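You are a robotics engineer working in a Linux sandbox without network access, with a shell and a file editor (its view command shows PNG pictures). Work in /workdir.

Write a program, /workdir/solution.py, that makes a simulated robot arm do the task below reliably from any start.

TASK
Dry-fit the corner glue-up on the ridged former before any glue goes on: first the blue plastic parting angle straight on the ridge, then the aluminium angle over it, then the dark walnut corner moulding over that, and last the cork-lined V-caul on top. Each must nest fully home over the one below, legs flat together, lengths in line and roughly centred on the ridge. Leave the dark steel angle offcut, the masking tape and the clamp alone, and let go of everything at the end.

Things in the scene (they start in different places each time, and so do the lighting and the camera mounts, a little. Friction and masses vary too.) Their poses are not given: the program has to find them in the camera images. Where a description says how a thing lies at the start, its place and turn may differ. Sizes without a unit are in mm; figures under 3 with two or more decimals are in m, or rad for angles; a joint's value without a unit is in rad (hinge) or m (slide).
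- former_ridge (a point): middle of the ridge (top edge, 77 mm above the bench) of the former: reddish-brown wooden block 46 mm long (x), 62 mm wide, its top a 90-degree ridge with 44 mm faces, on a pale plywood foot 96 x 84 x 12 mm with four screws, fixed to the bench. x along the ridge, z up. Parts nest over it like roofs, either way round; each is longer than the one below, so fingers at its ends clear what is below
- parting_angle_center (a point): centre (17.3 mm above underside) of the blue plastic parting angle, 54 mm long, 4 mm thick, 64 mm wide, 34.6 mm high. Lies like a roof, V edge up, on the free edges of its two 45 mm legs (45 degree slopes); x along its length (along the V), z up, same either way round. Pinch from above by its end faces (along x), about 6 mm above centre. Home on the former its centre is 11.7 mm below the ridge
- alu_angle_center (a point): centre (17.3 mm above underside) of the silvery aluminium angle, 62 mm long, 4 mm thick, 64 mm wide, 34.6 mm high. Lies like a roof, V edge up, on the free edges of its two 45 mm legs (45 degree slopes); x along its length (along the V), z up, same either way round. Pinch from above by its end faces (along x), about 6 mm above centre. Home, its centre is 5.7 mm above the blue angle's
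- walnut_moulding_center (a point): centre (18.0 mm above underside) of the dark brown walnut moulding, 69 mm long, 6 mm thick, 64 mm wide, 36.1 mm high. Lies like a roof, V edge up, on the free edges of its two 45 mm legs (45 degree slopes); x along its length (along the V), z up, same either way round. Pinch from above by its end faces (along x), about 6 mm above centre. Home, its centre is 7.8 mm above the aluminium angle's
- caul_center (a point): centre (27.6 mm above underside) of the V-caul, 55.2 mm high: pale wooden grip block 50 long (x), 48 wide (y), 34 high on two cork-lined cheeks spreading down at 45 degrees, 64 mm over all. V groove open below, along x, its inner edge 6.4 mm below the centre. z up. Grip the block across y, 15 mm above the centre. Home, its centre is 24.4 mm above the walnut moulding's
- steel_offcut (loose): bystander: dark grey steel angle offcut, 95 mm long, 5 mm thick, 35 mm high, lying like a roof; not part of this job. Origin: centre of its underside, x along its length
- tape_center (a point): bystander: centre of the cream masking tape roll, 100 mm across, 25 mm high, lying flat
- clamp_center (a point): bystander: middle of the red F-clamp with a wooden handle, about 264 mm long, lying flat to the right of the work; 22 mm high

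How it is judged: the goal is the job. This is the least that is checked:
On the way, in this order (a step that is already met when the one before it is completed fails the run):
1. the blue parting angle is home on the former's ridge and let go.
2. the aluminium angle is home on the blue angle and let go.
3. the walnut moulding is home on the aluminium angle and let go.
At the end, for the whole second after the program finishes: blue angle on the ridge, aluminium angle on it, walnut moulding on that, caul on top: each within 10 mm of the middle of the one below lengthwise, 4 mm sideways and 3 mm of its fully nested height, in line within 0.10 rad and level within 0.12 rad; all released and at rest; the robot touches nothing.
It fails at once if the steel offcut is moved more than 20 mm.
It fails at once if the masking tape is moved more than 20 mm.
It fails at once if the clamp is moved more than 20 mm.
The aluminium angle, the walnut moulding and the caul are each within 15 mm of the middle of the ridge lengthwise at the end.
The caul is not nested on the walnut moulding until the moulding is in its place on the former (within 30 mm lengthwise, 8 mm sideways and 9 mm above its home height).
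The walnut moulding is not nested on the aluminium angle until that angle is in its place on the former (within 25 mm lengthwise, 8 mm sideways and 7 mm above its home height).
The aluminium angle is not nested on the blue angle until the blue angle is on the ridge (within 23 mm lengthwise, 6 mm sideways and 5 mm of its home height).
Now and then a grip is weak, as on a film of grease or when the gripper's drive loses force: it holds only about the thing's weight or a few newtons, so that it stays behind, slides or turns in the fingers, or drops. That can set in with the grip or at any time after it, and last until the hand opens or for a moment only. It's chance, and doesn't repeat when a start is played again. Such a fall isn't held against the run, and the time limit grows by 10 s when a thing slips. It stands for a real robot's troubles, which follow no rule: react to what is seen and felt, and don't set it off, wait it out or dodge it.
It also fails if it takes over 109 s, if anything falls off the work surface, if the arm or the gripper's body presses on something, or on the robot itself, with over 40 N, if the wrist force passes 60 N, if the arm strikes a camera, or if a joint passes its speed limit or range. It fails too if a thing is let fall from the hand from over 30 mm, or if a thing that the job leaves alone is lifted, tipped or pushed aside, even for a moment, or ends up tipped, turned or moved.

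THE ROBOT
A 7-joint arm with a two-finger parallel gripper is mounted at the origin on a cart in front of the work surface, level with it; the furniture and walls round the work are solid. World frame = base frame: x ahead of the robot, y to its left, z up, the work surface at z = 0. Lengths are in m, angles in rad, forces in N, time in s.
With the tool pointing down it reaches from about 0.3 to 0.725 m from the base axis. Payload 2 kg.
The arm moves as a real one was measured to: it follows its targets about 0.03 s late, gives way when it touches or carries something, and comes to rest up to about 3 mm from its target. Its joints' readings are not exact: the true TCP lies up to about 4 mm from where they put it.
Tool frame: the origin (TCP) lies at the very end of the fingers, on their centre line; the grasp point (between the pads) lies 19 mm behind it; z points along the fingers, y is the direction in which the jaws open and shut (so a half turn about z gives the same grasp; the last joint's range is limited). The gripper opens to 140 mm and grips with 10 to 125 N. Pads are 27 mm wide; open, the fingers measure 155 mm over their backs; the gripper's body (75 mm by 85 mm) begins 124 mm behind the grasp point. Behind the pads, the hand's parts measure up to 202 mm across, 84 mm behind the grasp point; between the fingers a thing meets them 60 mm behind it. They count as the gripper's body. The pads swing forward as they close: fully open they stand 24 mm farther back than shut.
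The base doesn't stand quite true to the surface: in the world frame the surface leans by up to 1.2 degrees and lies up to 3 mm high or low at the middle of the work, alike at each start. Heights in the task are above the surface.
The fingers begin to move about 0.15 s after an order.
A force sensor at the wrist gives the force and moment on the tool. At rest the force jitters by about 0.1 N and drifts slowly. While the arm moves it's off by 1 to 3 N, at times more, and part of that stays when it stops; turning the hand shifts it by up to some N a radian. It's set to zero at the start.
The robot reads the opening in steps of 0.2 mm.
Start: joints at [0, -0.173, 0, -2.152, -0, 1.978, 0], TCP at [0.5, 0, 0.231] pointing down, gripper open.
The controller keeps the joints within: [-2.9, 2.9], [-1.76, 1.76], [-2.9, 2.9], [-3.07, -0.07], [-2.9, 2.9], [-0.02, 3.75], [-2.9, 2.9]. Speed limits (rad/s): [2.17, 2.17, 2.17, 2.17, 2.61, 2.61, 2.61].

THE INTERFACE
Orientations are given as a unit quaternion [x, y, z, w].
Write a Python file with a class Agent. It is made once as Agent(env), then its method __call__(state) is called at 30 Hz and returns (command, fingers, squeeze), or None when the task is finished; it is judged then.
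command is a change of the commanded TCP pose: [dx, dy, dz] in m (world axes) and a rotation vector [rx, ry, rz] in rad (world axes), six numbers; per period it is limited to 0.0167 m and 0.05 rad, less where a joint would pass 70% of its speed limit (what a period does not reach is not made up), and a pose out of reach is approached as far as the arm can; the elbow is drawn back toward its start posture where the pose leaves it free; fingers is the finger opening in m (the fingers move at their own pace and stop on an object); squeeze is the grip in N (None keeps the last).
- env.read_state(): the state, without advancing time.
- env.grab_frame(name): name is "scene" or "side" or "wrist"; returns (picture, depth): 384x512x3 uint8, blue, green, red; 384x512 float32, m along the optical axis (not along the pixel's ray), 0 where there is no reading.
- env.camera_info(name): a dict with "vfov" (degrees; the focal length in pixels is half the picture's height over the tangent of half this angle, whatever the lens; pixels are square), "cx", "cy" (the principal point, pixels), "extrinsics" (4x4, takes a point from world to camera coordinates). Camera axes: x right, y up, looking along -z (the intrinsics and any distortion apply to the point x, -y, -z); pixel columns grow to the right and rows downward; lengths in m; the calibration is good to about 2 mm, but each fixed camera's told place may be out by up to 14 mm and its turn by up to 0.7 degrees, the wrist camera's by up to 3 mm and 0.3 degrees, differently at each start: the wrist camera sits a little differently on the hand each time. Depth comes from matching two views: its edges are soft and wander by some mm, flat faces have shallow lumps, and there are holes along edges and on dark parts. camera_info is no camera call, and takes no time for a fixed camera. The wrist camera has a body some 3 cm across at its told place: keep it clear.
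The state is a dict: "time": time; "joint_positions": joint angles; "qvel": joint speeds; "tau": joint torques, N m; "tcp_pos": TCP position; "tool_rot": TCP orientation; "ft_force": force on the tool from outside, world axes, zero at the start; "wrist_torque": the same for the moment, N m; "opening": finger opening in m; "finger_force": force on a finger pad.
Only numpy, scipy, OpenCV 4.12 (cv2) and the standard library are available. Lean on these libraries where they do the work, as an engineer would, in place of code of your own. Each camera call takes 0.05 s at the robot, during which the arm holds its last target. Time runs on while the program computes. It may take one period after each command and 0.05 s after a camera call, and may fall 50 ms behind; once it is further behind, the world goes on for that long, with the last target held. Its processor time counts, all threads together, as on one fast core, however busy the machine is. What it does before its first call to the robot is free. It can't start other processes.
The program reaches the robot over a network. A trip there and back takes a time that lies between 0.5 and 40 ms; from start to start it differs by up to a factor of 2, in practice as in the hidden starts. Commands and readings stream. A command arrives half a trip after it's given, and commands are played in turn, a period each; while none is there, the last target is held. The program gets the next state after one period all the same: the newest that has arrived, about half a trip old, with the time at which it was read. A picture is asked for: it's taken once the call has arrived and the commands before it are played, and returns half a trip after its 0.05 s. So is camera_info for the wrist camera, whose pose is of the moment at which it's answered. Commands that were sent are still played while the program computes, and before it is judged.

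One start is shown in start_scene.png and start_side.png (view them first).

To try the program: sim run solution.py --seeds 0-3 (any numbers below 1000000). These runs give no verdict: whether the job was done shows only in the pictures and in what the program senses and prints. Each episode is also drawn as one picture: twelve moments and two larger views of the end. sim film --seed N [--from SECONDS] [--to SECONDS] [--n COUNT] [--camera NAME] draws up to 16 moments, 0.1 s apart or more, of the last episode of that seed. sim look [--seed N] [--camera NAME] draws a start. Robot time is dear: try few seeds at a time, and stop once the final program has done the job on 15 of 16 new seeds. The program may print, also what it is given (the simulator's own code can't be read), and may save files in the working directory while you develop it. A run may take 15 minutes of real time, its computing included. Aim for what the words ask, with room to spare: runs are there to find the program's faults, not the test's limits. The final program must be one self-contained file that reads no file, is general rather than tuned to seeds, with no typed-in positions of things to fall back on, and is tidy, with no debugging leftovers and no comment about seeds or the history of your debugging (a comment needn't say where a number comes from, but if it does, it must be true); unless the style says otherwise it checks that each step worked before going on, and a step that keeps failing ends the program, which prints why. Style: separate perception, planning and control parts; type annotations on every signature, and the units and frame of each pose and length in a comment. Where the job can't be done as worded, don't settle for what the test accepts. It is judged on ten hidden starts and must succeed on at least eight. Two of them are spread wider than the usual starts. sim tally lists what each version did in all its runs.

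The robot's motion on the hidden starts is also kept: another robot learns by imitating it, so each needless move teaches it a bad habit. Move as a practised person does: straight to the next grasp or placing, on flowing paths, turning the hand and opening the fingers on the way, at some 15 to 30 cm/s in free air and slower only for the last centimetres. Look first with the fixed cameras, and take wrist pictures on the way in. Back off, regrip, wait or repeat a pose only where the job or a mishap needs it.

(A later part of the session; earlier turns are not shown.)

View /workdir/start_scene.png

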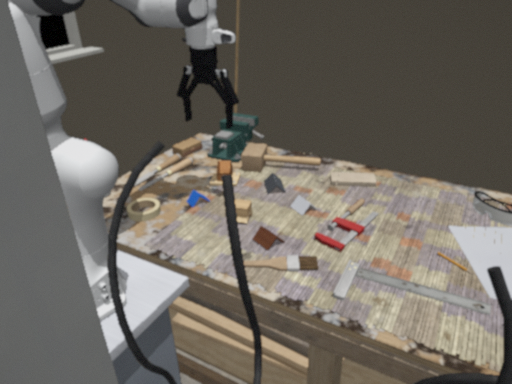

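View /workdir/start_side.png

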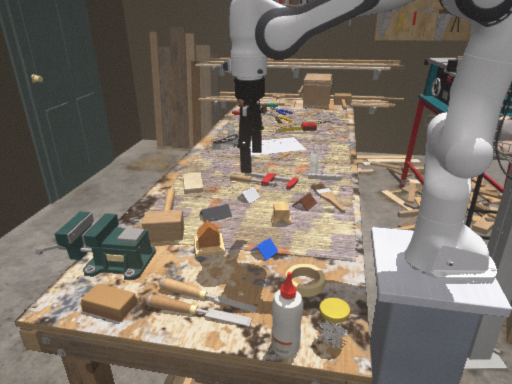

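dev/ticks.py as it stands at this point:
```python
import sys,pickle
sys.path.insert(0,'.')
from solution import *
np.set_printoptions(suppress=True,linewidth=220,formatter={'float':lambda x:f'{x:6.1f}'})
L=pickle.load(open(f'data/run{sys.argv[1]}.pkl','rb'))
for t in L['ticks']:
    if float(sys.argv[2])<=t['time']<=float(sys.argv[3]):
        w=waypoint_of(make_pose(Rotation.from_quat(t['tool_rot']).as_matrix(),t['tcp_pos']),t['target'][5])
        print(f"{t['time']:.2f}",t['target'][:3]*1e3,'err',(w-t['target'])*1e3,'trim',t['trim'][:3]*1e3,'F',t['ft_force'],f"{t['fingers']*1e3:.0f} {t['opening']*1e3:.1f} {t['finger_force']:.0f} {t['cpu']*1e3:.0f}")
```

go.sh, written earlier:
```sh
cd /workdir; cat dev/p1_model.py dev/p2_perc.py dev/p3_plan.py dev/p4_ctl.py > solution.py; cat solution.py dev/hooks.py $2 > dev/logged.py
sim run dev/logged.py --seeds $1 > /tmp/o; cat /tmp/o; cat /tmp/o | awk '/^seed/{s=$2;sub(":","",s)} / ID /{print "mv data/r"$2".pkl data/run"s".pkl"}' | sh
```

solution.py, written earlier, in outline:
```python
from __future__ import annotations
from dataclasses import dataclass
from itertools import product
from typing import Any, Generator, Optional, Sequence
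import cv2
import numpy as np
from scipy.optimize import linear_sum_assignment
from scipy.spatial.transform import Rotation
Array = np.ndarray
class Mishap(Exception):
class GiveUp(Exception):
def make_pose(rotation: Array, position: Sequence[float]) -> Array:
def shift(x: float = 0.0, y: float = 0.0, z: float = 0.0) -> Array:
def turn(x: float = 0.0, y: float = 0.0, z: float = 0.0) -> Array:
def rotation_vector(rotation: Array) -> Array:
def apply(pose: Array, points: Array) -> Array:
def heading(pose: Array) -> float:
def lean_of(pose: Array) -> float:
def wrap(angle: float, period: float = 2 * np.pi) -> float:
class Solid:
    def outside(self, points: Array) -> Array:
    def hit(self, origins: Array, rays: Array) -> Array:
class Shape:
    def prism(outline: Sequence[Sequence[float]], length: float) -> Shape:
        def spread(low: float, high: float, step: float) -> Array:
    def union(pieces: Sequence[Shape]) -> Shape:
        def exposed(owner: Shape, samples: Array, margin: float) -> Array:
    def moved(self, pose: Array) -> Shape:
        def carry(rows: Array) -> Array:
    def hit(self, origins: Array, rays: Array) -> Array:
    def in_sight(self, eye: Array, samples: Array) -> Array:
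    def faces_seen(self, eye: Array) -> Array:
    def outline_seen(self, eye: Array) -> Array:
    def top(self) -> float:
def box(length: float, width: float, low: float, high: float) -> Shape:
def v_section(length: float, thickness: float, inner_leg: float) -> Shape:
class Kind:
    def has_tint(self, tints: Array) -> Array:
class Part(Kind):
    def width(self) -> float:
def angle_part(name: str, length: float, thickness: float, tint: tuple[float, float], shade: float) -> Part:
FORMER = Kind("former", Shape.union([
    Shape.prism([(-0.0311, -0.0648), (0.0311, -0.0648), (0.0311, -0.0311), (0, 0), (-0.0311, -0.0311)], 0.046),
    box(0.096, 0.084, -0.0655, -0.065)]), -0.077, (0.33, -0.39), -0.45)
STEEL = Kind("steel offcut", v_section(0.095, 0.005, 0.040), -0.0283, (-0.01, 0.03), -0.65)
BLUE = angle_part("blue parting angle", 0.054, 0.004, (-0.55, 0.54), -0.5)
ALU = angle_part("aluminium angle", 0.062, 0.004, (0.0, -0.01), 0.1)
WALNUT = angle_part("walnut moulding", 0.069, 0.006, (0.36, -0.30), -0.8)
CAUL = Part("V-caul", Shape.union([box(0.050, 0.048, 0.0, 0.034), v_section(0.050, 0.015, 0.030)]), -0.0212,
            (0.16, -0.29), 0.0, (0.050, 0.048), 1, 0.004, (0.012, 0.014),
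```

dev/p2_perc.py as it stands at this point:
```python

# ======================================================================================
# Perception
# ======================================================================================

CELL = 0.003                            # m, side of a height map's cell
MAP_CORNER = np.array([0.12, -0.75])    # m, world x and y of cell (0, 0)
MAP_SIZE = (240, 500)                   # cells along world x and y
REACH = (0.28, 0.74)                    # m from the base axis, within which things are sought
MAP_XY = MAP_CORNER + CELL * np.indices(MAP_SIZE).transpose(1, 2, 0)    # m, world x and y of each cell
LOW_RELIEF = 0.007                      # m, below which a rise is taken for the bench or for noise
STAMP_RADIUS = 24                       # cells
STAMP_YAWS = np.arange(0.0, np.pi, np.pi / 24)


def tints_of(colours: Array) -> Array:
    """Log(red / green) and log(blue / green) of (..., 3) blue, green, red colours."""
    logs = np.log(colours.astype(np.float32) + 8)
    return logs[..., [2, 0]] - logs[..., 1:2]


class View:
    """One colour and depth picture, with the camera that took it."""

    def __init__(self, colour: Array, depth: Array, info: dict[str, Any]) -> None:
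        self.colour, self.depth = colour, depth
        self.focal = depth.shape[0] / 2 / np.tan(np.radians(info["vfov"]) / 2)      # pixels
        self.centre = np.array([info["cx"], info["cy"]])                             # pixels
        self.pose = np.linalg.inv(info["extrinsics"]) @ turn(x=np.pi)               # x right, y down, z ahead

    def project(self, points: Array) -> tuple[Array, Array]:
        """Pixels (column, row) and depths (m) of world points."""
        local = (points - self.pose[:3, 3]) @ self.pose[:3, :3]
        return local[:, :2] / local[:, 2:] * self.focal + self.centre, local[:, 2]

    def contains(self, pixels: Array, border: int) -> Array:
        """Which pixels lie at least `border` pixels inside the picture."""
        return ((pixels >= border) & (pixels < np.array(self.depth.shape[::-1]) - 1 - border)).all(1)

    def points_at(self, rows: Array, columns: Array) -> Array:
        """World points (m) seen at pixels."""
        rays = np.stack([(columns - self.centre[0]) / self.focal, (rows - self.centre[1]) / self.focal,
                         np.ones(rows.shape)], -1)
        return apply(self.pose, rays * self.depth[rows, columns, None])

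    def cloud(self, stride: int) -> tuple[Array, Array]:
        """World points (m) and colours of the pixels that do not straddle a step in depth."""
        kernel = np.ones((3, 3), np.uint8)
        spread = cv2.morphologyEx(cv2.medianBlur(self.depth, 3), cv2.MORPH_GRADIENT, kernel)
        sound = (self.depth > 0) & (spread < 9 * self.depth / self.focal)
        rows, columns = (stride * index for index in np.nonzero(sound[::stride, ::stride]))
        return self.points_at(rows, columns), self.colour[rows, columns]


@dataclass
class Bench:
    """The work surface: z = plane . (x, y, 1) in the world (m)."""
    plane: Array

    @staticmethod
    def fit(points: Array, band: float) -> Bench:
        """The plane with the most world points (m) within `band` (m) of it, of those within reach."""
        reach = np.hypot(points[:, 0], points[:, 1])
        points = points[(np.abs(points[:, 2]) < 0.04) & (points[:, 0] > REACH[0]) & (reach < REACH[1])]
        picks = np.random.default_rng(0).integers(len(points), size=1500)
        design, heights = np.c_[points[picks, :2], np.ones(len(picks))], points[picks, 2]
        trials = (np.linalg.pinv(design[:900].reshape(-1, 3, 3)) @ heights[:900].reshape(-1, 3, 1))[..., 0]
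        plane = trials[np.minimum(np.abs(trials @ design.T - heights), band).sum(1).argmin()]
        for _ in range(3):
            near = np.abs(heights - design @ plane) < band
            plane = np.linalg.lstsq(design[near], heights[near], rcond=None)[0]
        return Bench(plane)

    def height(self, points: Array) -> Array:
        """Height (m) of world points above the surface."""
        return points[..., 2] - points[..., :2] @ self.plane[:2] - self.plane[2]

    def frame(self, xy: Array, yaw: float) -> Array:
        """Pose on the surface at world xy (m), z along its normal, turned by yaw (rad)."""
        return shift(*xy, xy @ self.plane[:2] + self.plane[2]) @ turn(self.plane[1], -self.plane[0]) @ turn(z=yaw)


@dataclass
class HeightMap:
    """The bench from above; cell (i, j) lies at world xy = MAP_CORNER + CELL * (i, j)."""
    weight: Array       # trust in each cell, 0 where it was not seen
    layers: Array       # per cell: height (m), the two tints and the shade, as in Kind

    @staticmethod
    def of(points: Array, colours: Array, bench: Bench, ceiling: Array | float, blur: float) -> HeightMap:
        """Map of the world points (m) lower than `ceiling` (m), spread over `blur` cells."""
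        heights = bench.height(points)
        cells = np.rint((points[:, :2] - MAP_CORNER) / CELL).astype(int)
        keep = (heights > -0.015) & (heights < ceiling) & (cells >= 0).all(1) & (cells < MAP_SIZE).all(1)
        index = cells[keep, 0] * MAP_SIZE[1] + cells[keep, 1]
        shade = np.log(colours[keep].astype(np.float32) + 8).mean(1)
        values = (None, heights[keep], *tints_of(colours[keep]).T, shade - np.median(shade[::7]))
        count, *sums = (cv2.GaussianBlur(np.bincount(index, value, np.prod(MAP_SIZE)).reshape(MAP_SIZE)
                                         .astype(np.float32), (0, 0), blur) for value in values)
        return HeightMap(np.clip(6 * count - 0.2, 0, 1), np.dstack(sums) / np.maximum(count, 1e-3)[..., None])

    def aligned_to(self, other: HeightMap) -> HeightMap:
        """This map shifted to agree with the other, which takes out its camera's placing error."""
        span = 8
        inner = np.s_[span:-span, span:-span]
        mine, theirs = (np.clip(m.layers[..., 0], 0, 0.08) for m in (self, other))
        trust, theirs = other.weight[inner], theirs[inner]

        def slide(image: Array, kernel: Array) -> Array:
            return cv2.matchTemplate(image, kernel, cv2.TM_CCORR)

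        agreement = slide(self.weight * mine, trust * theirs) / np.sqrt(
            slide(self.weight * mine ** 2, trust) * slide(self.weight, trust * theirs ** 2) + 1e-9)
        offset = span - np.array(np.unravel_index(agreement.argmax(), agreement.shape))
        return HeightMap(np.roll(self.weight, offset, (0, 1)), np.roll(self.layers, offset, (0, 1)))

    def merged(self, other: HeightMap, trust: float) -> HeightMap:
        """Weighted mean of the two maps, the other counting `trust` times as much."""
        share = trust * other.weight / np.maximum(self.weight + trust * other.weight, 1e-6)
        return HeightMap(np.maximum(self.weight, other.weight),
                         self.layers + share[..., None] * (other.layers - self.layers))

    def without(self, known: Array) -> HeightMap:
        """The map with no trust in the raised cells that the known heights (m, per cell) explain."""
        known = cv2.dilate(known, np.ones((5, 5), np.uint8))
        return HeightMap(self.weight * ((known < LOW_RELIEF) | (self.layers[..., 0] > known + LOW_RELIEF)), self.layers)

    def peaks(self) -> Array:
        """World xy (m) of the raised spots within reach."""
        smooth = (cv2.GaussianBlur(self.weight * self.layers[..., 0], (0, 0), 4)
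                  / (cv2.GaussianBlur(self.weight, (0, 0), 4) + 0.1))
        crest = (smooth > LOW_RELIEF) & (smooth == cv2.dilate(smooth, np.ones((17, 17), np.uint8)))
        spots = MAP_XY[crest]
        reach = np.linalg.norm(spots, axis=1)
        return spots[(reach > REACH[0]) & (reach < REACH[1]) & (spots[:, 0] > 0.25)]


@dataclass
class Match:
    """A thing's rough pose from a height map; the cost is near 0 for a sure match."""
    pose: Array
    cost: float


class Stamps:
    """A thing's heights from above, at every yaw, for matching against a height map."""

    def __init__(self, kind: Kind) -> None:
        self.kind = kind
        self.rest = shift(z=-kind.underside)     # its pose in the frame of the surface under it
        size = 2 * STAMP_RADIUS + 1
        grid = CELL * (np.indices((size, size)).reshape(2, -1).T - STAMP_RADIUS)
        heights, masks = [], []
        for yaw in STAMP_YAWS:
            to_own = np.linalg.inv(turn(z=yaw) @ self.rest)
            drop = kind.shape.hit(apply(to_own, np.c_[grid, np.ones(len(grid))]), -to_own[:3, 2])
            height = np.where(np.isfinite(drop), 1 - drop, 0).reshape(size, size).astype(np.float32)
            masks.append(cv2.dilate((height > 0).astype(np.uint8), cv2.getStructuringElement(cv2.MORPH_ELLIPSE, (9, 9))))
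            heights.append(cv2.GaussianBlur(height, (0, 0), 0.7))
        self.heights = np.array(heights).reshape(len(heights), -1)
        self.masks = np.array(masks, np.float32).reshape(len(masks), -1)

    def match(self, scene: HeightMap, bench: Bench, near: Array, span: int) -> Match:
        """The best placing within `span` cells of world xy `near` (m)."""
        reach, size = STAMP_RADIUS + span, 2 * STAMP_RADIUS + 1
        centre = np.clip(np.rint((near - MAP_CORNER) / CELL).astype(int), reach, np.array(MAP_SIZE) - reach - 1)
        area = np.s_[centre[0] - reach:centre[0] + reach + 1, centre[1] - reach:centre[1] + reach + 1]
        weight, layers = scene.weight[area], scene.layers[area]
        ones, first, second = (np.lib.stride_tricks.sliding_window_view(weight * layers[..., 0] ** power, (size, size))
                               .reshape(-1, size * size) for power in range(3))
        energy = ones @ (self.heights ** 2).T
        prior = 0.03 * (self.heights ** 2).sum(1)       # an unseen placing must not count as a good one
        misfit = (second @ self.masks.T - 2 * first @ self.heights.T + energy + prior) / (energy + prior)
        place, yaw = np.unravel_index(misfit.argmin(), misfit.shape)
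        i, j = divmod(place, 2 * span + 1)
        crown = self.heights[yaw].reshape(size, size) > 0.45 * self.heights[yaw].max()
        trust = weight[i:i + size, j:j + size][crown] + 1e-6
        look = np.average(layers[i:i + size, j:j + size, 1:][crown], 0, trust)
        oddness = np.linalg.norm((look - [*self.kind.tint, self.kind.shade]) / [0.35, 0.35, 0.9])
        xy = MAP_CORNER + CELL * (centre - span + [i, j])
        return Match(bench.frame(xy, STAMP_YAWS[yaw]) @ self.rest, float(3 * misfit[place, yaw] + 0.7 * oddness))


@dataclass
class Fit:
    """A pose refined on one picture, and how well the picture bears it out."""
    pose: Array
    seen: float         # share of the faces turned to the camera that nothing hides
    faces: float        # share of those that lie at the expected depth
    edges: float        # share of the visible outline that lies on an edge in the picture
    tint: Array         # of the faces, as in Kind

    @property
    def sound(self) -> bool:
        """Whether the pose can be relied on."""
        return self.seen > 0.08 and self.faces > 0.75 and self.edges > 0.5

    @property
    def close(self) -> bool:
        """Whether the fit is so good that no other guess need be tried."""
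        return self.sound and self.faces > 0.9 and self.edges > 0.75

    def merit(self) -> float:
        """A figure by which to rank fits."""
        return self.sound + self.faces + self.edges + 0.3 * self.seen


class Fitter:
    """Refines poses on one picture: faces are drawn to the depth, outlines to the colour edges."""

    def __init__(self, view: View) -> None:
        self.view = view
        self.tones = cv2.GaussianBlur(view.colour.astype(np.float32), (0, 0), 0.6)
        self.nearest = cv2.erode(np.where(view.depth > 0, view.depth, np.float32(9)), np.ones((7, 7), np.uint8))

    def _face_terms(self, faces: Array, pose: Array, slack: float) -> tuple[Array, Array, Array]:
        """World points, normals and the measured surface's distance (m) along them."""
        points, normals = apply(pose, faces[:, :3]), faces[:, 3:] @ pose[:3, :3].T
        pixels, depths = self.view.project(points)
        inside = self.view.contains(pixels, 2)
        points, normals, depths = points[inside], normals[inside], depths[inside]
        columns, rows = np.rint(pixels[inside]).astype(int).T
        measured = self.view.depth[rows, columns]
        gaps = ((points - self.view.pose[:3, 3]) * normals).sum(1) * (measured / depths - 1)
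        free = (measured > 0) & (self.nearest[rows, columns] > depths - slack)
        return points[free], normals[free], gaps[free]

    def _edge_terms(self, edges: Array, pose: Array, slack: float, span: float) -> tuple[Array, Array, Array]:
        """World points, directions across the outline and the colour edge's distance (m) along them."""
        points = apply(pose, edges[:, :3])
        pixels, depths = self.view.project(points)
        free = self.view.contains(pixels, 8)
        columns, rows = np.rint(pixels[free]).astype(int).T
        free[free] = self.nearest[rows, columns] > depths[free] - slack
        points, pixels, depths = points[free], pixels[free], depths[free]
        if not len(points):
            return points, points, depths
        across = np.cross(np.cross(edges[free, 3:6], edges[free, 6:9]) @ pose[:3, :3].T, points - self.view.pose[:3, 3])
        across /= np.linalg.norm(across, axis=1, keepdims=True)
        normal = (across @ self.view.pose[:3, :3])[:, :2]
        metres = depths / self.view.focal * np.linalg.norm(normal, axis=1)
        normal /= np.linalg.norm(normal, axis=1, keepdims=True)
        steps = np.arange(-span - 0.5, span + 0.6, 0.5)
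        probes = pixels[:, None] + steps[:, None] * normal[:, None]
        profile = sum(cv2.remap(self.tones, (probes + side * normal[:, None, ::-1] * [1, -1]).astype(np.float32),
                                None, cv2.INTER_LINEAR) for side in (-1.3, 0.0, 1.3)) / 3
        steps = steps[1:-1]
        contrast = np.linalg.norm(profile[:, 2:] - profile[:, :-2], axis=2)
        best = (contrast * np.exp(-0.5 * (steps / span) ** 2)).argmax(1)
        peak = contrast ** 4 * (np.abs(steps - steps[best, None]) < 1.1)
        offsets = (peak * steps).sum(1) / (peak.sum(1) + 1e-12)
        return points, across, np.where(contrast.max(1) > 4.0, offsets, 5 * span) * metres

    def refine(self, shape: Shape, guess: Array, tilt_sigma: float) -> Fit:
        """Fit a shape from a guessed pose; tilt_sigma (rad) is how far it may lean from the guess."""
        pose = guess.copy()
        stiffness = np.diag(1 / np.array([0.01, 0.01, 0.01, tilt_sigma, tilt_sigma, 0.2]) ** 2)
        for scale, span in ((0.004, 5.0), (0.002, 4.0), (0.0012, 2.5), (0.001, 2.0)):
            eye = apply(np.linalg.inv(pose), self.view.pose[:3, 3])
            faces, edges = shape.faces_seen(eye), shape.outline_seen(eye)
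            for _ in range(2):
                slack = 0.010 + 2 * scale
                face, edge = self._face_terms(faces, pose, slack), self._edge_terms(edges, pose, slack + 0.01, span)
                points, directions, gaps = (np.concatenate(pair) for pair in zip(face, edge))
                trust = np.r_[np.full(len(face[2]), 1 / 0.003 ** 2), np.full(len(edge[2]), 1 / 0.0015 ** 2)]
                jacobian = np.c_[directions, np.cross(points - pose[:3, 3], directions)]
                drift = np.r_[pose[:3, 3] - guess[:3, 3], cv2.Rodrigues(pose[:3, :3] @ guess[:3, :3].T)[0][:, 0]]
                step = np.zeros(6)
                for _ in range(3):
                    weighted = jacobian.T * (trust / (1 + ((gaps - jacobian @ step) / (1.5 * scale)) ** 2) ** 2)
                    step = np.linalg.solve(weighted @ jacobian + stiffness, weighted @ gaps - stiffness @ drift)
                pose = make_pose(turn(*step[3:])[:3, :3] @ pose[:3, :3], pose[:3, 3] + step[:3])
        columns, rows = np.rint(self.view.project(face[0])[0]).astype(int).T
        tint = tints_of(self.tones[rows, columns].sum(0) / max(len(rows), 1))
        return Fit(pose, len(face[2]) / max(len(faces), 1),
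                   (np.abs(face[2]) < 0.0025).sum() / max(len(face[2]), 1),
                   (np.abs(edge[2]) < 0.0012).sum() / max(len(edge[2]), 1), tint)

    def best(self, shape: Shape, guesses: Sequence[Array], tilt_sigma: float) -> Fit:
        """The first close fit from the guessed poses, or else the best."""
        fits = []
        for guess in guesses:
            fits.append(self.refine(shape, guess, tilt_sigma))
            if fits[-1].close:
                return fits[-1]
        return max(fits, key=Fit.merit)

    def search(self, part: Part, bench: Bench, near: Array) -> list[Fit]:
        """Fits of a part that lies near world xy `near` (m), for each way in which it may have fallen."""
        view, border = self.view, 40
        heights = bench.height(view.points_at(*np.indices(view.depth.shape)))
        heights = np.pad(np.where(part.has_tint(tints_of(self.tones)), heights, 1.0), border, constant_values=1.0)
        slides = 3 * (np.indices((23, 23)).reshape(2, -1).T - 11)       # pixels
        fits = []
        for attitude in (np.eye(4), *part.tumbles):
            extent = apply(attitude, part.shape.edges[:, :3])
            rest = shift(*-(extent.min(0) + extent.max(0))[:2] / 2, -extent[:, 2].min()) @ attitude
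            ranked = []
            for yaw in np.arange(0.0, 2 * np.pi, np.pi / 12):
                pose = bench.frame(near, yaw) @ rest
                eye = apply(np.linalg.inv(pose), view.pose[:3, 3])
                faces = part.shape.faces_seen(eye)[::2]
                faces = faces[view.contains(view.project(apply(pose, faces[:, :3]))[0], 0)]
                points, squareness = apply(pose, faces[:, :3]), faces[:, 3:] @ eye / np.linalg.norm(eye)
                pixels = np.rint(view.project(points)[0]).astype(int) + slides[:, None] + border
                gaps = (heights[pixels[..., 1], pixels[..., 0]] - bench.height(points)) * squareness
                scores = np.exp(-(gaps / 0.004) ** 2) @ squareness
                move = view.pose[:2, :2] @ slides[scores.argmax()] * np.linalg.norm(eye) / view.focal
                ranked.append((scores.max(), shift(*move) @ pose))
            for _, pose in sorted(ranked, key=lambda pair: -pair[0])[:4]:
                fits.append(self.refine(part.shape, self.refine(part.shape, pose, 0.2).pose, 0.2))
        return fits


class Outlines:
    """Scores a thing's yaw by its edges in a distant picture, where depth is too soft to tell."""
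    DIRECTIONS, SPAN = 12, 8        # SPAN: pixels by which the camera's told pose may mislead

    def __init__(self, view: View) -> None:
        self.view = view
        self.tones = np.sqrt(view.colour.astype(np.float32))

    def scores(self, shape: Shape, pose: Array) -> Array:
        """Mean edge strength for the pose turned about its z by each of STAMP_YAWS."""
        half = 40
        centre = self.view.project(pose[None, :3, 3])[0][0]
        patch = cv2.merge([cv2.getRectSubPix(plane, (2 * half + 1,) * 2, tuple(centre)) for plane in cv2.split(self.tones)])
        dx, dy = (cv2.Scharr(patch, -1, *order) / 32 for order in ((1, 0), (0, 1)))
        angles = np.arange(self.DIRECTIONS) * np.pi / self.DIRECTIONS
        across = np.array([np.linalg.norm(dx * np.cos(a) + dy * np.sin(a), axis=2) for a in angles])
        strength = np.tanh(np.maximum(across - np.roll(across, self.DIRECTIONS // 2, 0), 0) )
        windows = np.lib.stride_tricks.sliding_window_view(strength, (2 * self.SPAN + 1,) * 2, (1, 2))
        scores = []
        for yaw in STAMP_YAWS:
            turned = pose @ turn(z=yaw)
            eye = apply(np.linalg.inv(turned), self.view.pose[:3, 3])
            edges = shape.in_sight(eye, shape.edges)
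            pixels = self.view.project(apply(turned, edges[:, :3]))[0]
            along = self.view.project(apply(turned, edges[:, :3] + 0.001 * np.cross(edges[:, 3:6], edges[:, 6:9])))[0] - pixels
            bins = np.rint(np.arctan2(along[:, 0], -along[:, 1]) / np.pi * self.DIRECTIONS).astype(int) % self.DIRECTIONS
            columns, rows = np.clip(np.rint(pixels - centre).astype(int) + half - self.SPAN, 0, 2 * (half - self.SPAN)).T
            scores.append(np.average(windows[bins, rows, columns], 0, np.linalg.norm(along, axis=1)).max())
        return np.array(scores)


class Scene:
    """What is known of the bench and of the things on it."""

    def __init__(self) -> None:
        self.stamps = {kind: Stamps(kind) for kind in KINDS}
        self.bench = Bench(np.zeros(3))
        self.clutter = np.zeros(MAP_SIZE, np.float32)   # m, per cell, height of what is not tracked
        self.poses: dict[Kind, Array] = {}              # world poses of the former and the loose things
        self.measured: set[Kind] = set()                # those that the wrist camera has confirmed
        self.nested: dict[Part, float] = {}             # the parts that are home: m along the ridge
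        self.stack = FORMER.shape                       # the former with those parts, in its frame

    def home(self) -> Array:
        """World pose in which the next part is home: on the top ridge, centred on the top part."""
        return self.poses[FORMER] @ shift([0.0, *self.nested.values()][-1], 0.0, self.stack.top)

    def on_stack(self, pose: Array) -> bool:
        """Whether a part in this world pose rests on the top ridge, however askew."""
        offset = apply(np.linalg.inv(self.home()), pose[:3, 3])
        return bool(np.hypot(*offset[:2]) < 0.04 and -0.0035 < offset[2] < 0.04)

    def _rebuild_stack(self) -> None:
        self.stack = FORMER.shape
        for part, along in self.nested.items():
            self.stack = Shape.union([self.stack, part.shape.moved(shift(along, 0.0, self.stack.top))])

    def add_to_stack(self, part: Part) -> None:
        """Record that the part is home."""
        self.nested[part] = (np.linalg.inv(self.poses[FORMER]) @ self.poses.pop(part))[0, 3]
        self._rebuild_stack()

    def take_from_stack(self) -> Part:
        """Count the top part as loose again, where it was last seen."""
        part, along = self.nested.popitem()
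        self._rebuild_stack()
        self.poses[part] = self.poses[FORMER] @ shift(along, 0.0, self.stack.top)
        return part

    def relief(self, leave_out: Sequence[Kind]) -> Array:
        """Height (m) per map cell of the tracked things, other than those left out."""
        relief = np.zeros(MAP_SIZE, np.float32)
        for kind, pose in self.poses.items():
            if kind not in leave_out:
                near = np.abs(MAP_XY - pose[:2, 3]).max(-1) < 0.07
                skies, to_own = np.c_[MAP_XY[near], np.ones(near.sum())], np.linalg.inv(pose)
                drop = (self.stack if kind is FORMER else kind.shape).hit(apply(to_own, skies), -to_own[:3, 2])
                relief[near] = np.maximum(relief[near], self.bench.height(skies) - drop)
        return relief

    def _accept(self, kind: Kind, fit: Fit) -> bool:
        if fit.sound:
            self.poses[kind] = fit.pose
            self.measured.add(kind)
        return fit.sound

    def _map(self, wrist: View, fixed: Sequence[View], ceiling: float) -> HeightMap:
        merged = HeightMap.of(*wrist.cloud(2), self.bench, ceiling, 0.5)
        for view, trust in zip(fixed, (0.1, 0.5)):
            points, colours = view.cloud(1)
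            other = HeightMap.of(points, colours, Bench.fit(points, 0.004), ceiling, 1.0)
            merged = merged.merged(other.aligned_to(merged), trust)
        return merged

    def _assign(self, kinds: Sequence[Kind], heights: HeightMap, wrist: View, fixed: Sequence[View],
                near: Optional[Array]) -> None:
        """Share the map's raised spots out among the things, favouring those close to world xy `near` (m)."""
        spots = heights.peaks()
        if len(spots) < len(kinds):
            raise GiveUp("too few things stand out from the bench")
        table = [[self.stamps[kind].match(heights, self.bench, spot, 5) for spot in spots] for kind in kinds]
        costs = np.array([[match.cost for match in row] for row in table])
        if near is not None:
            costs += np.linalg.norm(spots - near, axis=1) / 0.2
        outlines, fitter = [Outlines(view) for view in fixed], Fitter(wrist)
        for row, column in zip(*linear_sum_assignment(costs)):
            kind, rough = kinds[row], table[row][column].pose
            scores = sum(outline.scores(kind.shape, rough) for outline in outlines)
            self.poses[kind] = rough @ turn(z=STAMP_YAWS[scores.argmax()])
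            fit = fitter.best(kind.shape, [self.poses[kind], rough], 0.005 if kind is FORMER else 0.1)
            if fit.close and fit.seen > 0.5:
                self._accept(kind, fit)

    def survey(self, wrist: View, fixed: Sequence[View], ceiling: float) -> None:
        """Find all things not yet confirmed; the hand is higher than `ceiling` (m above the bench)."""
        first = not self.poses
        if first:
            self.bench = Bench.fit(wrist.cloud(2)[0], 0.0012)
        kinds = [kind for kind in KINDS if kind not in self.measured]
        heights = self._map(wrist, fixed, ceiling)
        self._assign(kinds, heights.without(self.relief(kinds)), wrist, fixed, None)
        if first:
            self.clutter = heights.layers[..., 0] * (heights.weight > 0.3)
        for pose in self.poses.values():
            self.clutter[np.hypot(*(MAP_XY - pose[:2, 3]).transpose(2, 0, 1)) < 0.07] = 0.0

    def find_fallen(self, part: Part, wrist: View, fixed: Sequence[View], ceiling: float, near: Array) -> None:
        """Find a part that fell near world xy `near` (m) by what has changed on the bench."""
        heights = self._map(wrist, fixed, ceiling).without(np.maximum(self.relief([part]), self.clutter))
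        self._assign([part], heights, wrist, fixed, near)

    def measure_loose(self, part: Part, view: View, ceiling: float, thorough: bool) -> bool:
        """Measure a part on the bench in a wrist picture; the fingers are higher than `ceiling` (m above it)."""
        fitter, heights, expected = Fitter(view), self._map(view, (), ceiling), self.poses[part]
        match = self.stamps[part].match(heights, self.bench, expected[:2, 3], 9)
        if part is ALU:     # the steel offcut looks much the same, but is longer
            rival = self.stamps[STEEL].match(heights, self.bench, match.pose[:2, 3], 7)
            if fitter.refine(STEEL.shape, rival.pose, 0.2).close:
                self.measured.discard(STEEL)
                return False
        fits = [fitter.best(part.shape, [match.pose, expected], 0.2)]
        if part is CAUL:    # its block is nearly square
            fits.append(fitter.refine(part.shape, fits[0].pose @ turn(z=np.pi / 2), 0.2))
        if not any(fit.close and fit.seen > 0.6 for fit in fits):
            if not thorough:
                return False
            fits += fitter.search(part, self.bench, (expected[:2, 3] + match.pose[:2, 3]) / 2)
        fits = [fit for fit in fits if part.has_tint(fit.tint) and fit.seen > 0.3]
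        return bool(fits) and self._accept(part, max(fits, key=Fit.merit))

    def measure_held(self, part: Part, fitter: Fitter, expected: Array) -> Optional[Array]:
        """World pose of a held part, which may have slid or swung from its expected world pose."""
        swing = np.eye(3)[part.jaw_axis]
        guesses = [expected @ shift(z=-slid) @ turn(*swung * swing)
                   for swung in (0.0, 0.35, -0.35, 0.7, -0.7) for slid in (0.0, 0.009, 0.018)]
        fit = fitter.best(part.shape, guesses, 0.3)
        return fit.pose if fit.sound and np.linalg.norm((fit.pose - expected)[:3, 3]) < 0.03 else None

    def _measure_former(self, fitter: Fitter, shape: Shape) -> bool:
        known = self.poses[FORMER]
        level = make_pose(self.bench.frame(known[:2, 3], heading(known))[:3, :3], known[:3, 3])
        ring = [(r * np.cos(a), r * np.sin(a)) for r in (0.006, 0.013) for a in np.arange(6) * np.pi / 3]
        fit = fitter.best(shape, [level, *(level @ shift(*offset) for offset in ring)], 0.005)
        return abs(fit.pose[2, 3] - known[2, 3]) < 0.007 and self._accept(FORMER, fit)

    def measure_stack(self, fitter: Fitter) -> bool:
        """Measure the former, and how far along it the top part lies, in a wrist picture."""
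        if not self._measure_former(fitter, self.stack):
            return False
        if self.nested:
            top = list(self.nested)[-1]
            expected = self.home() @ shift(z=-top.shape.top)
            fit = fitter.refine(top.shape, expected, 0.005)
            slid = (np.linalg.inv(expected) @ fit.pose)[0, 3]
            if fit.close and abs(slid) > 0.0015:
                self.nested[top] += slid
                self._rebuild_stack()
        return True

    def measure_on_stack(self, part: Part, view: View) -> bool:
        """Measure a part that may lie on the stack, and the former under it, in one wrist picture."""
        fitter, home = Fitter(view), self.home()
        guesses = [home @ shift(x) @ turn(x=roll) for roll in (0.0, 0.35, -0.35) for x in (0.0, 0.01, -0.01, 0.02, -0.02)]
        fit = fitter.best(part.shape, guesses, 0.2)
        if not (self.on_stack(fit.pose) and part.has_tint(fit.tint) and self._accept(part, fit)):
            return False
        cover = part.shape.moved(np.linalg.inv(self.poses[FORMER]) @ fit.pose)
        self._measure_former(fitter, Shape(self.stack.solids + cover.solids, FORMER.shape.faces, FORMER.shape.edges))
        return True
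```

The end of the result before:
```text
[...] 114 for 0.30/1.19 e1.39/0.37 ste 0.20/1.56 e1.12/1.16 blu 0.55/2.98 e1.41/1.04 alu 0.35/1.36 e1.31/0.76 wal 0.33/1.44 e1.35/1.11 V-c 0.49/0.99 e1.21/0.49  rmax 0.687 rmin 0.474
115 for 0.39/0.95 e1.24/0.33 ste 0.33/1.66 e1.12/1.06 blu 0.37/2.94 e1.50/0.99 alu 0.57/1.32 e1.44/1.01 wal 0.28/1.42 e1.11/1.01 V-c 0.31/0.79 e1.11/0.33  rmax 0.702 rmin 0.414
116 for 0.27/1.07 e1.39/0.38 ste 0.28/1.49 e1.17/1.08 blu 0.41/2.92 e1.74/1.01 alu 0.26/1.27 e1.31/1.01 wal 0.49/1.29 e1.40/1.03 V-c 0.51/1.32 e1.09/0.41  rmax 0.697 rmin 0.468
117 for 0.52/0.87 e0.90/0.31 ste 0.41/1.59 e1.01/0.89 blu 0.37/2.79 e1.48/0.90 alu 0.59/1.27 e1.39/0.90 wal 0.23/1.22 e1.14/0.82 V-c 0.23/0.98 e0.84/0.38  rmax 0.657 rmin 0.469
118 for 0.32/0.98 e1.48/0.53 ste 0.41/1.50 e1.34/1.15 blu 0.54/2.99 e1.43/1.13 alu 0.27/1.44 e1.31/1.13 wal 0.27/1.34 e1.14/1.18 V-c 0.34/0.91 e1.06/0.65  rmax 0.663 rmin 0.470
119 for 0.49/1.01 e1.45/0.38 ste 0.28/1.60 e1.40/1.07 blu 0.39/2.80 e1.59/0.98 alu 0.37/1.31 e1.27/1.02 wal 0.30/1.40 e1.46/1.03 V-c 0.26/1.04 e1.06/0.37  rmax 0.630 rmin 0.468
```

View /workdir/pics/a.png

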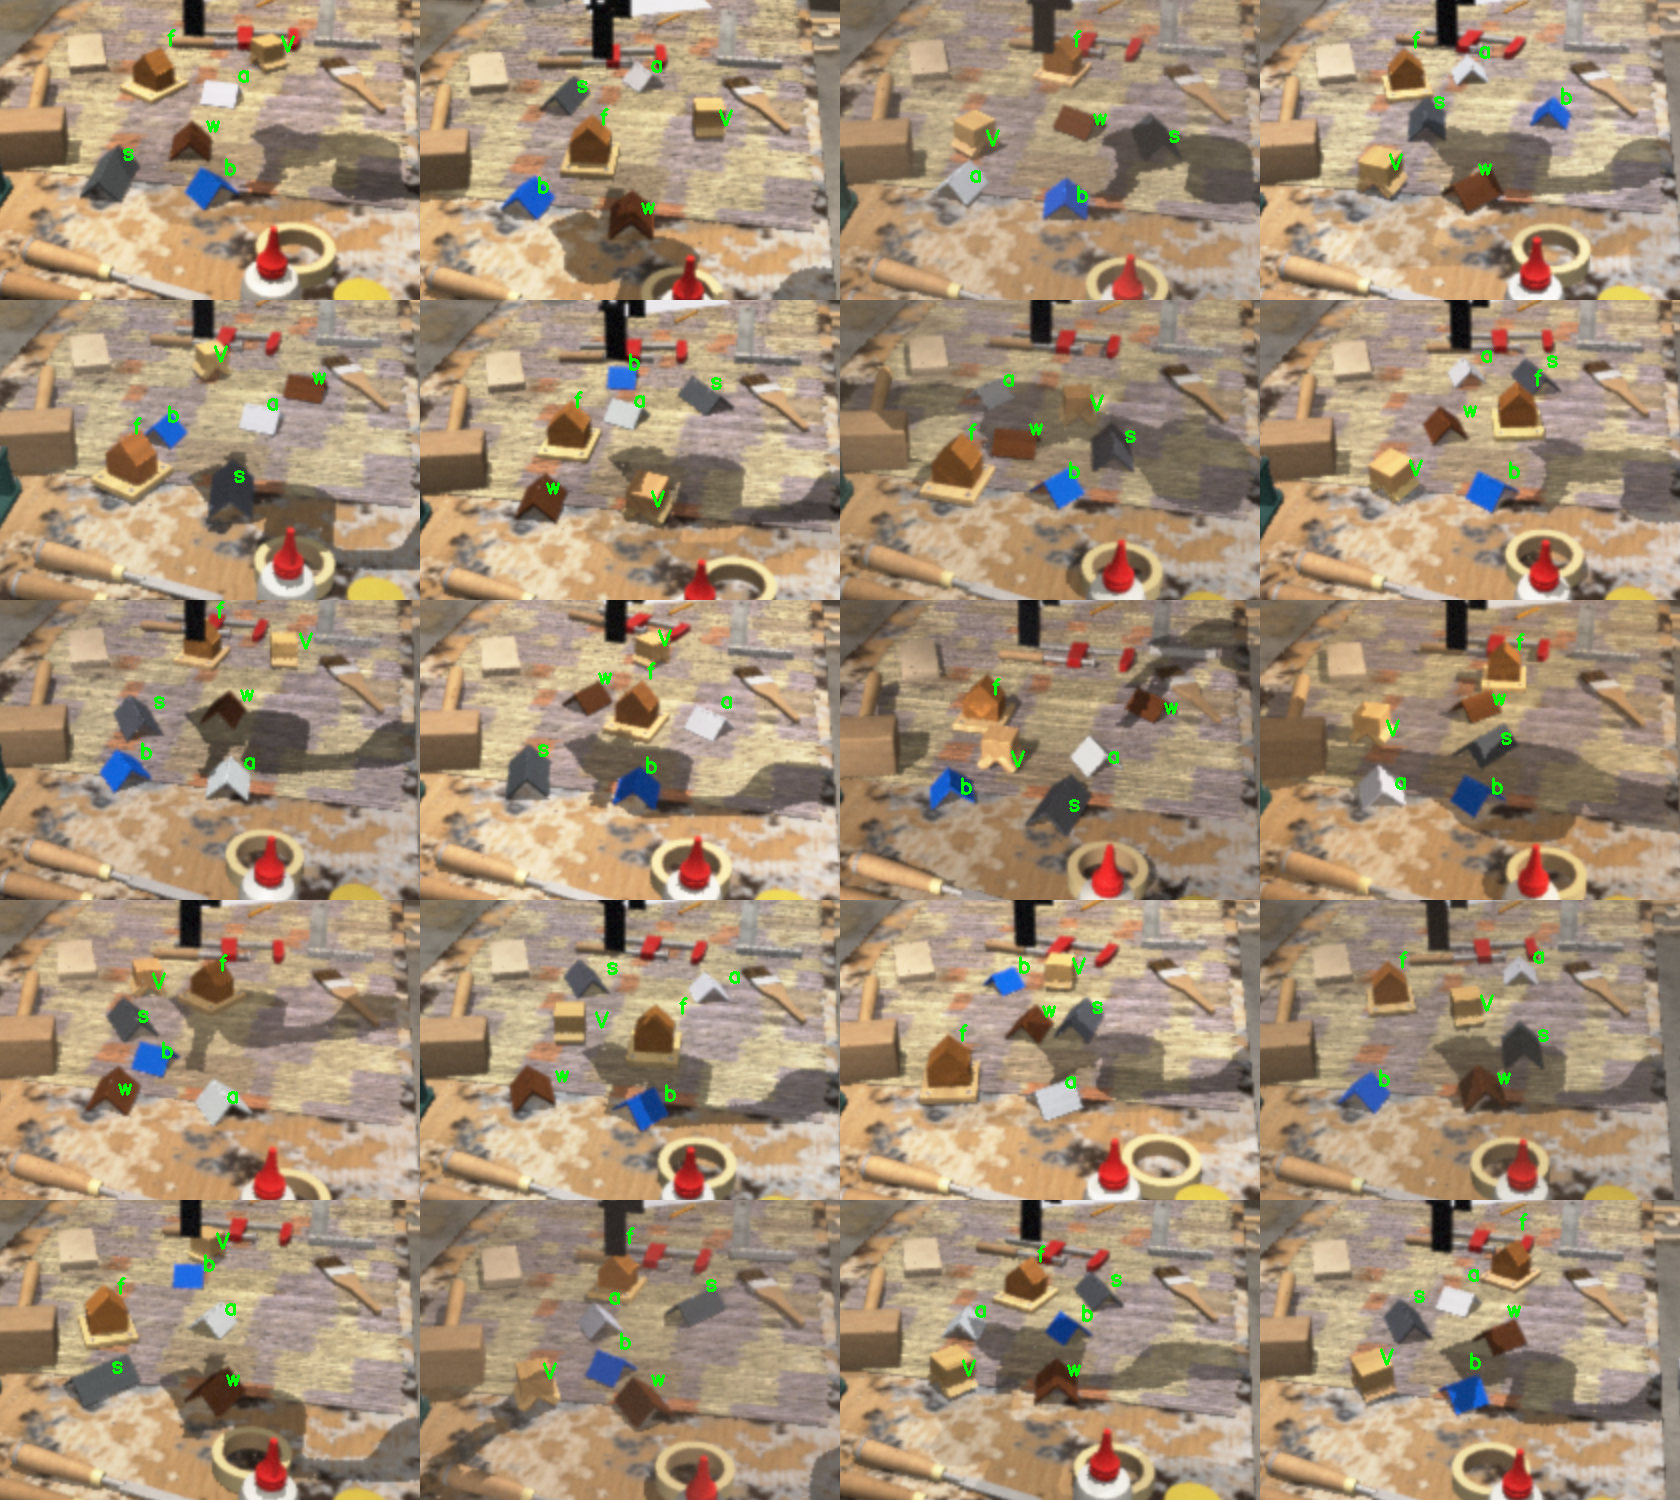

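```bash
cd /workdir; sed -i 's/^REACH = (0.28, 0.74) /REACH = (0.28, 0.75) /' dev/p2_perc.py; sh dev/go.sh 9,11,102,104 dev/drop.py| grep -v -e drawn -e ID -e seat; sed -i 's/turn(y=1.1)@turn(z=\(.*\)); h=.045/turn(y=1.38)@turn(z=\1); h=.062/; s/\[BLUE,CAUL\] if.*/[ALU]/' dev/tumble2.py;  sh dev/go.sh 3 dev/tumble2.py| grep -v -e drawn -e ID
```

```text
seed 9: ran (32.32 s, 0.55 s of it while the program computed)
  peaks (forces smoothed over 0.04 s; joint_speed as a share of its limit): {'wrist_N': 19.82, 'joint_speed': 0.56}
  printed:
      DROP blue parting angle 2.8 [ 0.533 -0.03   0.071]
    3.1 s, blue parting angle: it slipped from the fingers.
      placed 7.8 [0.6 0.2 0.8] [ 0.005 -0.004  0.004]
      DROP aluminium angle 11.3 [ 0.626 -0.265  0.111]
    11.6 s, aluminium angle: it slipped from the fingers.
      placed 12.2 [14.  -0.1  0.9] [ 0.008  0.001 -0.009]
      placed 15.0 [0.5 0.3 1. ] [ 0.004 -0.005 -0.003]
      DROP walnut moulding 19.5 [ 0.616 -0.243  0.115]
    19.8 s, walnut moulding: it slipped from the fingers.
      placed 20.0 [-5.2  0.1  0.5] [ 0.012 -0.011 -0.   ]
      placed 22.5 [0. 0. 1.] [ 0.012 -0.004 -0.005]
      DROP V-caul 25.5 [ 0.471 -0.106  0.098]
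    25.7 s, V-caul: it slipped from the fingers.
      placed 30.3 [0.2 1.9 0.6] [ 0.025 -0.002 -0.019]
    All four parts are nested on the former.
seed 11: ran (36.24 s, 0.88 s of it while the program computed)
  peaks (forces smoothed over 0.04 s; joint_speed as a share of its limit): {'wrist_N': 7.43, 'joint_speed': 0.51}
  printed:
      DROP blue parting angle 3.4 [ 0.479 -0.084  0.102]
    3.6 s, blue parting angle: it slipped from the fingers.
      placed 8.2 [ 1.  -0.3  0.1] [ 0.018 -0.001  0.003]
      DROP aluminium angle 12.7 [ 0.519 -0.208  0.109]
    12.9 s, aluminium angle: it slipped from the fingers.
      placed 17.6 [1.  0.1 0.3] [ 0.009 -0.013  0.007]
      DROP walnut moulding 21.0 [ 0.556 -0.179  0.109]
    21.2 s, walnut moulding: it slipped from the fingers.
      placed 25.8 [ 0.5 -0.5  0.3] [ 0.021 -0.004 -0.005]
      DROP V-caul 29.4 [ 0.437 -0.275  0.121]
    29.6 s, V-caul: it slipped from the fingers.
      placed 34.3 [ 1.  -2.   0.2] [ 0.012 -0.02  -0.024]
    All four parts are nested on the former.
seed 102: stopped at 50.77 s: the program stopped with an error, or used up its computing time (50.77 s, 3.44 s of it while the program computed)
  peaks (forces smoothed over 0.04 s; joint_speed as a share of its limit): {'wrist_N': 20.51, 'joint_speed': 0.67}
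  printed:
    Traceback (most recent call last):
      File "/workdir/dev/logged.py", line 1383, in __call__
        _pk.dump(LOG,open(f'/workdir/data/r{k}.pkl','wb')); return None
        ~~~~~~~~^^^^^^^^^^^^^^^^^^^^^^^^^^^^^^^^^^^^^^^^^^
    OSError: [Errno 27] File too large
      DROP blue parting angle 3.7 [ 0.515 -0.193  0.106]
    3.9 s, blue parting angle: it slipped from the fingers.
      placed 9.4 [-0.6  0.7 -0.3] [-0.026  0.018  0.009]
      DROP aluminium angle 13.8 [ 0.582 -0.206  0.111]
    14.1 s, aluminium angle: it slipped from the fingers.
      placed 14.3 [-2.   0.2  0.1] [ 0.001 -0.03   0.012]
      placed 14.3 [-2.   0.2  0.1] [ 0.001 -0.03   0.012]
    18.2 s, aluminium angle: the former cannot be made out under it.
      placed 20.2 [-0.1  0.   0.2] [-0.01   0.017  0.011]
      DROP walnut moulding 23.7 [ 0.506 -0.238  0.115]
    23.9 s, walnut moulding: it slipped from the fingers.
      placed 24.2 [-0.5  0.5 -0. ] [-0.015  0.012  0.013]
      placed 24.2 [-0.5  0.5 -0. ] [-0.015  0.012  0.013]
    28.3 s, walnut moulding: the former cannot be made out under it.
    30.4 s, walnut moulding: it is not on the stack.
    31.7 s, walnut moulding: the part below it has been knocked out of place.
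    33.0 s, aluminium angle: it is not where it was expected.
    35.6 s, blue parting angle: it is not where it was expected.
    40.9 s, blue parting angle: the hand bumped into something.
    46.2 s, blue parting angle: it is not where it was expected.
    50.7 s, blue parting angle: it is not where it was expected.
    Stopped: the blue parting angle is not home after 6 attempts.
seed 104: ran (34.69 s, 1.12 s of it while the program computed)
  peaks (forces smoothed over 0.04 s; joint_speed as a share of its limit): {'wrist_N': 6.81, 'joint_speed': 0.48}
  printed:
      DROP blue parting angle 3.3 [0.615 0.012 0.103]
    3.5 s, blue parting angle: it slipped from the fingers.
      placed 3.8 [ 4.1 -0.2  0.2] [ 0.014 -0.011  0.002]
      placed 6.2 [ 0.6 -0.1  0.2] [ 0.013 -0.013  0.003]
      DROP aluminium angle 9.5 [ 0.476 -0.121  0.106]
    9.7 s, aluminium angle: it slipped from the fingers.
      placed 14.3 [-0.   0.2  0.6] [ 0.006 -0.018  0.001]
      DROP walnut moulding 18.0 [ 0.413 -0.235  0.11 ]
    18.2 s, walnut moulding: it slipped from the fingers.
      placed 23.2 [-0.1 -0.2  0.4] [ 0.019 -0.009  0.002]
      DROP V-caul 27.7 [ 0.598 -0.104  0.141]
    27.9 s, V-caul: it slipped from the fingers.
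      placed 28.2 [0.6 0.1 2.1] [ 0.004 -0.008 -0.002]
      placed 28.2 [0.6 0.1 2.1] [ 0.004 -0.008 -0.002]
      placed 32.7 [ 0.   0.9 -0.3] [ 0.     0.009 -0.004]
    All four parts are nested on the former.
4 run
seed 3: ran (31.23 s, 0.43 s of it while the program computed)
  peaks (forces smoothed over 0.04 s; joint_speed as a share of its limit): {'wrist_N': 7.46, 'joint_speed': 0.61}
  printed:
      seat [-0.1 -0.2  0. ] [-1.4  0.2  5.6]
      placed 5.0 [ 0.3 -0.3 -0.1] [ 0.013 -0.006  0.002]
      seat [ 0.2  0.  -5.5] [-0.1 -0.2 -0.8]
      TUMBLED aluminium angle 12.6
    12.6 s, aluminium angle: test.
      seat [ 0.3  0.2 -3.4] [-1.3  0.2  4.4]
      placed 18.9 [0.8 0.1 0.4] [0.003 0.001 0.009]
      seat [-0.5 -0.  -0.1] [-2.  -0.2  5.9]
      placed 24.5 [-0.5 -0.3  0.2] [ 0.021 -0.006 -0.009]
      seat [ 0.   0.1 -0.6] [-0.9  0.1  4.8]
      placed 29.2 [ 0.2  0.  -0.6] [ 0.018  0.006 -0.004]
    All four parts are nested on the former.
1 run
```

```bash
cd /workdir; rm -f data/r[0-9]*.pkl; sim film --seed 102 --from 14 --to 44 --n 16 --camera wrist; cp pics/$(ls -t pics | head -1) pics/b.png; python3 dev/ticks.py 9 0 40 | awk '{f=$0; sub(/.*F \[/,"",f); split(f,a,/[] ]+/); if (a[4]>13||a[3]>13) print}'
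```

View /workdir/pics/b.png

```text
picture: /workdir/pics/part_0_102.png
11.65 [ 627.8 -262.7   78.5] err [  -0.2   -2.5    5.0   -1.4    1.9   -3.3] trim [   0.1    0.4    0.6] F [ -13.7    5.3   41.4] 88 48.1 27 0
11.75 [ 627.8 -262.7   73.2] err [  -0.8   -1.7   10.5   -2.1    1.3   -1.8] trim [   0.4    1.1   -1.0] F [  -5.3    0.3   17.7] 88 50.2 10 0
```

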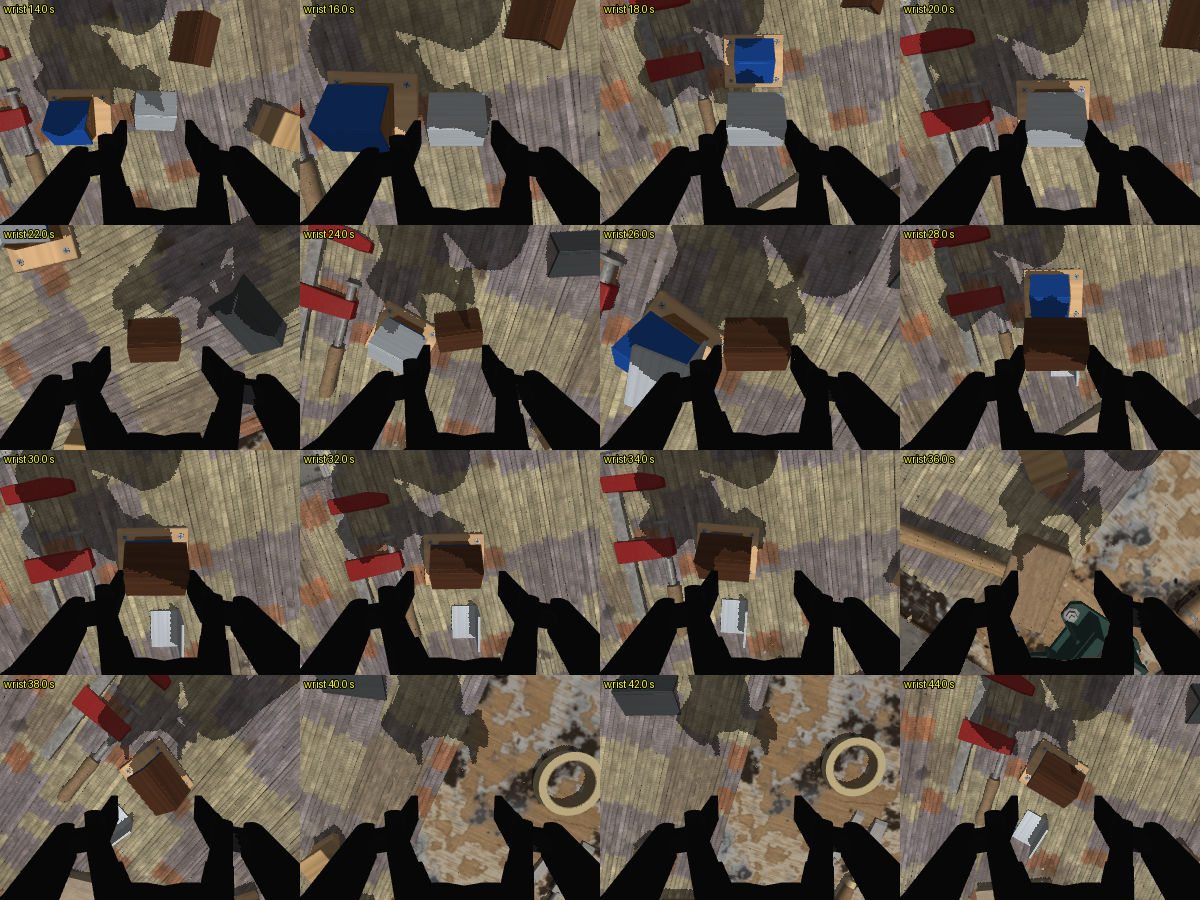

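```bash
cd /workdir; cat > dev/prof.py <<'E'
import sys,pickle
sys.path.insert(0,'.')
from solution import *
np.set_printoptions(suppress=True,linewidth=200,precision=0)
seen=set()
for s in (9,11,104):
  L=pickle.load(open(f'data/run{s}.pkl','rb'))
  for p in L['pics']:
    st=p['st1']; o=round(st['opening']*200)/200
    if p['n']!='wrist' or st['tcp_pos'][2]<.1 or o in seen: continue
    seen.add(o); v=View(p['im'],p['dp'],p['info']); P,C=v.cloud(1)
    T=make_pose(Rotation.from_quat(st['tool_rot']).as_matrix(),st['tcp_pos']); l=apply(np.linalg.inv(T),P[C.max(1)<35])*1e3; l=l[(abs(l[:,0])<30)]
    print('open',o)
    for side in(1,-1):
      print('  ',np.array([np.percentile(side*l[k,1],99)-st['opening']*500 if (k:=(abs(-l[:,2]-h)<3)&(side*l[:,1]>0)).sum()>5 else np.nan for h in range(5,130,10)]))
    print('  x',np.array([np.percentile(l[k,0],2) if (k:=(abs(-l[:,2]-h)<3)).sum()>5 else np.nan for h in range(5,130,10)]))
E
python3 dev/prof.py
```

```text
open 0.14
   [nan nan nan  0.  1.  1.  2.  4.  4. 19. 23. 17. 10.]
   [nan nan nan nan nan  4.  2.  4.  6. 15. 13.  1. -7.]
  x [ nan  nan  nan   2.  -3.  -6. -12. -13. -13. -18. -12. -12. -12.]
open 0.075
   [nan nan nan nan nan nan nan nan 22. 28. 27. 26. 25.]
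   [nan nan nan nan nan nan nan nan 28. 29. 28. 27. 27.]
  x [ nan  nan  nan  nan  nan  nan  nan -11. -12. -12. -12. -12. -12.]
open 0.08
   [nan nan nan nan nan nan nan nan 19. 28. 26. 26. 25.]
   [nan nan nan nan nan nan nan 16. 28. 28. 28. 27. 25.]
  x [ nan  nan  nan  nan  nan  nan  nan -12. -13. -12. -12. -12. -12.]
open 0.05
   [nan nan nan nan nan nan nan nan 23. 28. 30. 30. 31.]
   [nan nan nan nan nan nan nan nan 26. 30. 30. 31. 32.]
  x [ nan  nan  nan  nan  nan  nan  nan  nan  -7. -12. -12. -12. -12.]
open 0.06
   [nan nan nan nan nan nan nan nan 22. 29. 28. 29. 29.]
   [nan nan nan nan nan nan nan nan 28. 30. 30. 30. 29.]
  x [ nan  nan  nan  nan  nan  nan  nan  -6. -11. -12. -12. -12. -11.]
open 0.09
   [nan nan nan nan nan nan nan nan 24. 27. 24. 25. 22.]
   [nan nan nan nan nan nan nan nan 25. 29. 27. 25. 22.]
  x [ nan  nan  nan  nan  nan  nan  nan  nan -12. -12. -12. -12. -11.]
open 0.065
   [nan nan nan nan nan nan nan nan 22. 27. 28. 27. 27.]
   [nan nan nan nan nan nan nan nan 25. 28. 28. 29. 28.]
  x [ nan  nan  nan  nan  nan  nan  nan  nan  -7. -11. -11. -12. -11.]
open 0.07
   [nan nan nan nan nan nan nan nan 23. 28. 28. 27. 27.]
   [nan nan nan nan nan nan nan nan 25. 28. 29. 29. 28.]
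  x [ nan  nan  nan  nan  nan  nan  nan  nan -11. -12. -12. -12. -12.]
open 0.045
   [nan nan nan nan nan nan nan nan 23. 30. 30. 31. 31.]
   [nan nan nan nan nan nan nan nan 26. 30. 31. 32. 33.]
  x [ nan  nan  nan  nan  nan  nan  nan  nan  -7. -12. -12. -12. -12.]
open 0.085
   [nan  4.  5.  4.  5.  5.  5. 16. 26. 28. 27. 25. 24.]
   [nan  2.  5.  5.  5.  6.  6. 24. 29. 27. 27. 26. 25.]
  x [ nan -10. -10. -11. -11. -11. -11. -16. -10. -10.  -9. -10.  -9.]
open 0.095
   [nan  1.  4.  4.  3.  1.  3. 12. 26. 28. 26. 24. 22.]
   [nan  2.  3.  3.  4.  4.  3.  7. 24. 28. 26. 24. 20.]
  x [ nan  -9. -10. -11. -11. -10. -11. -16. -10. -10.  -9.  -9. -10.]
```

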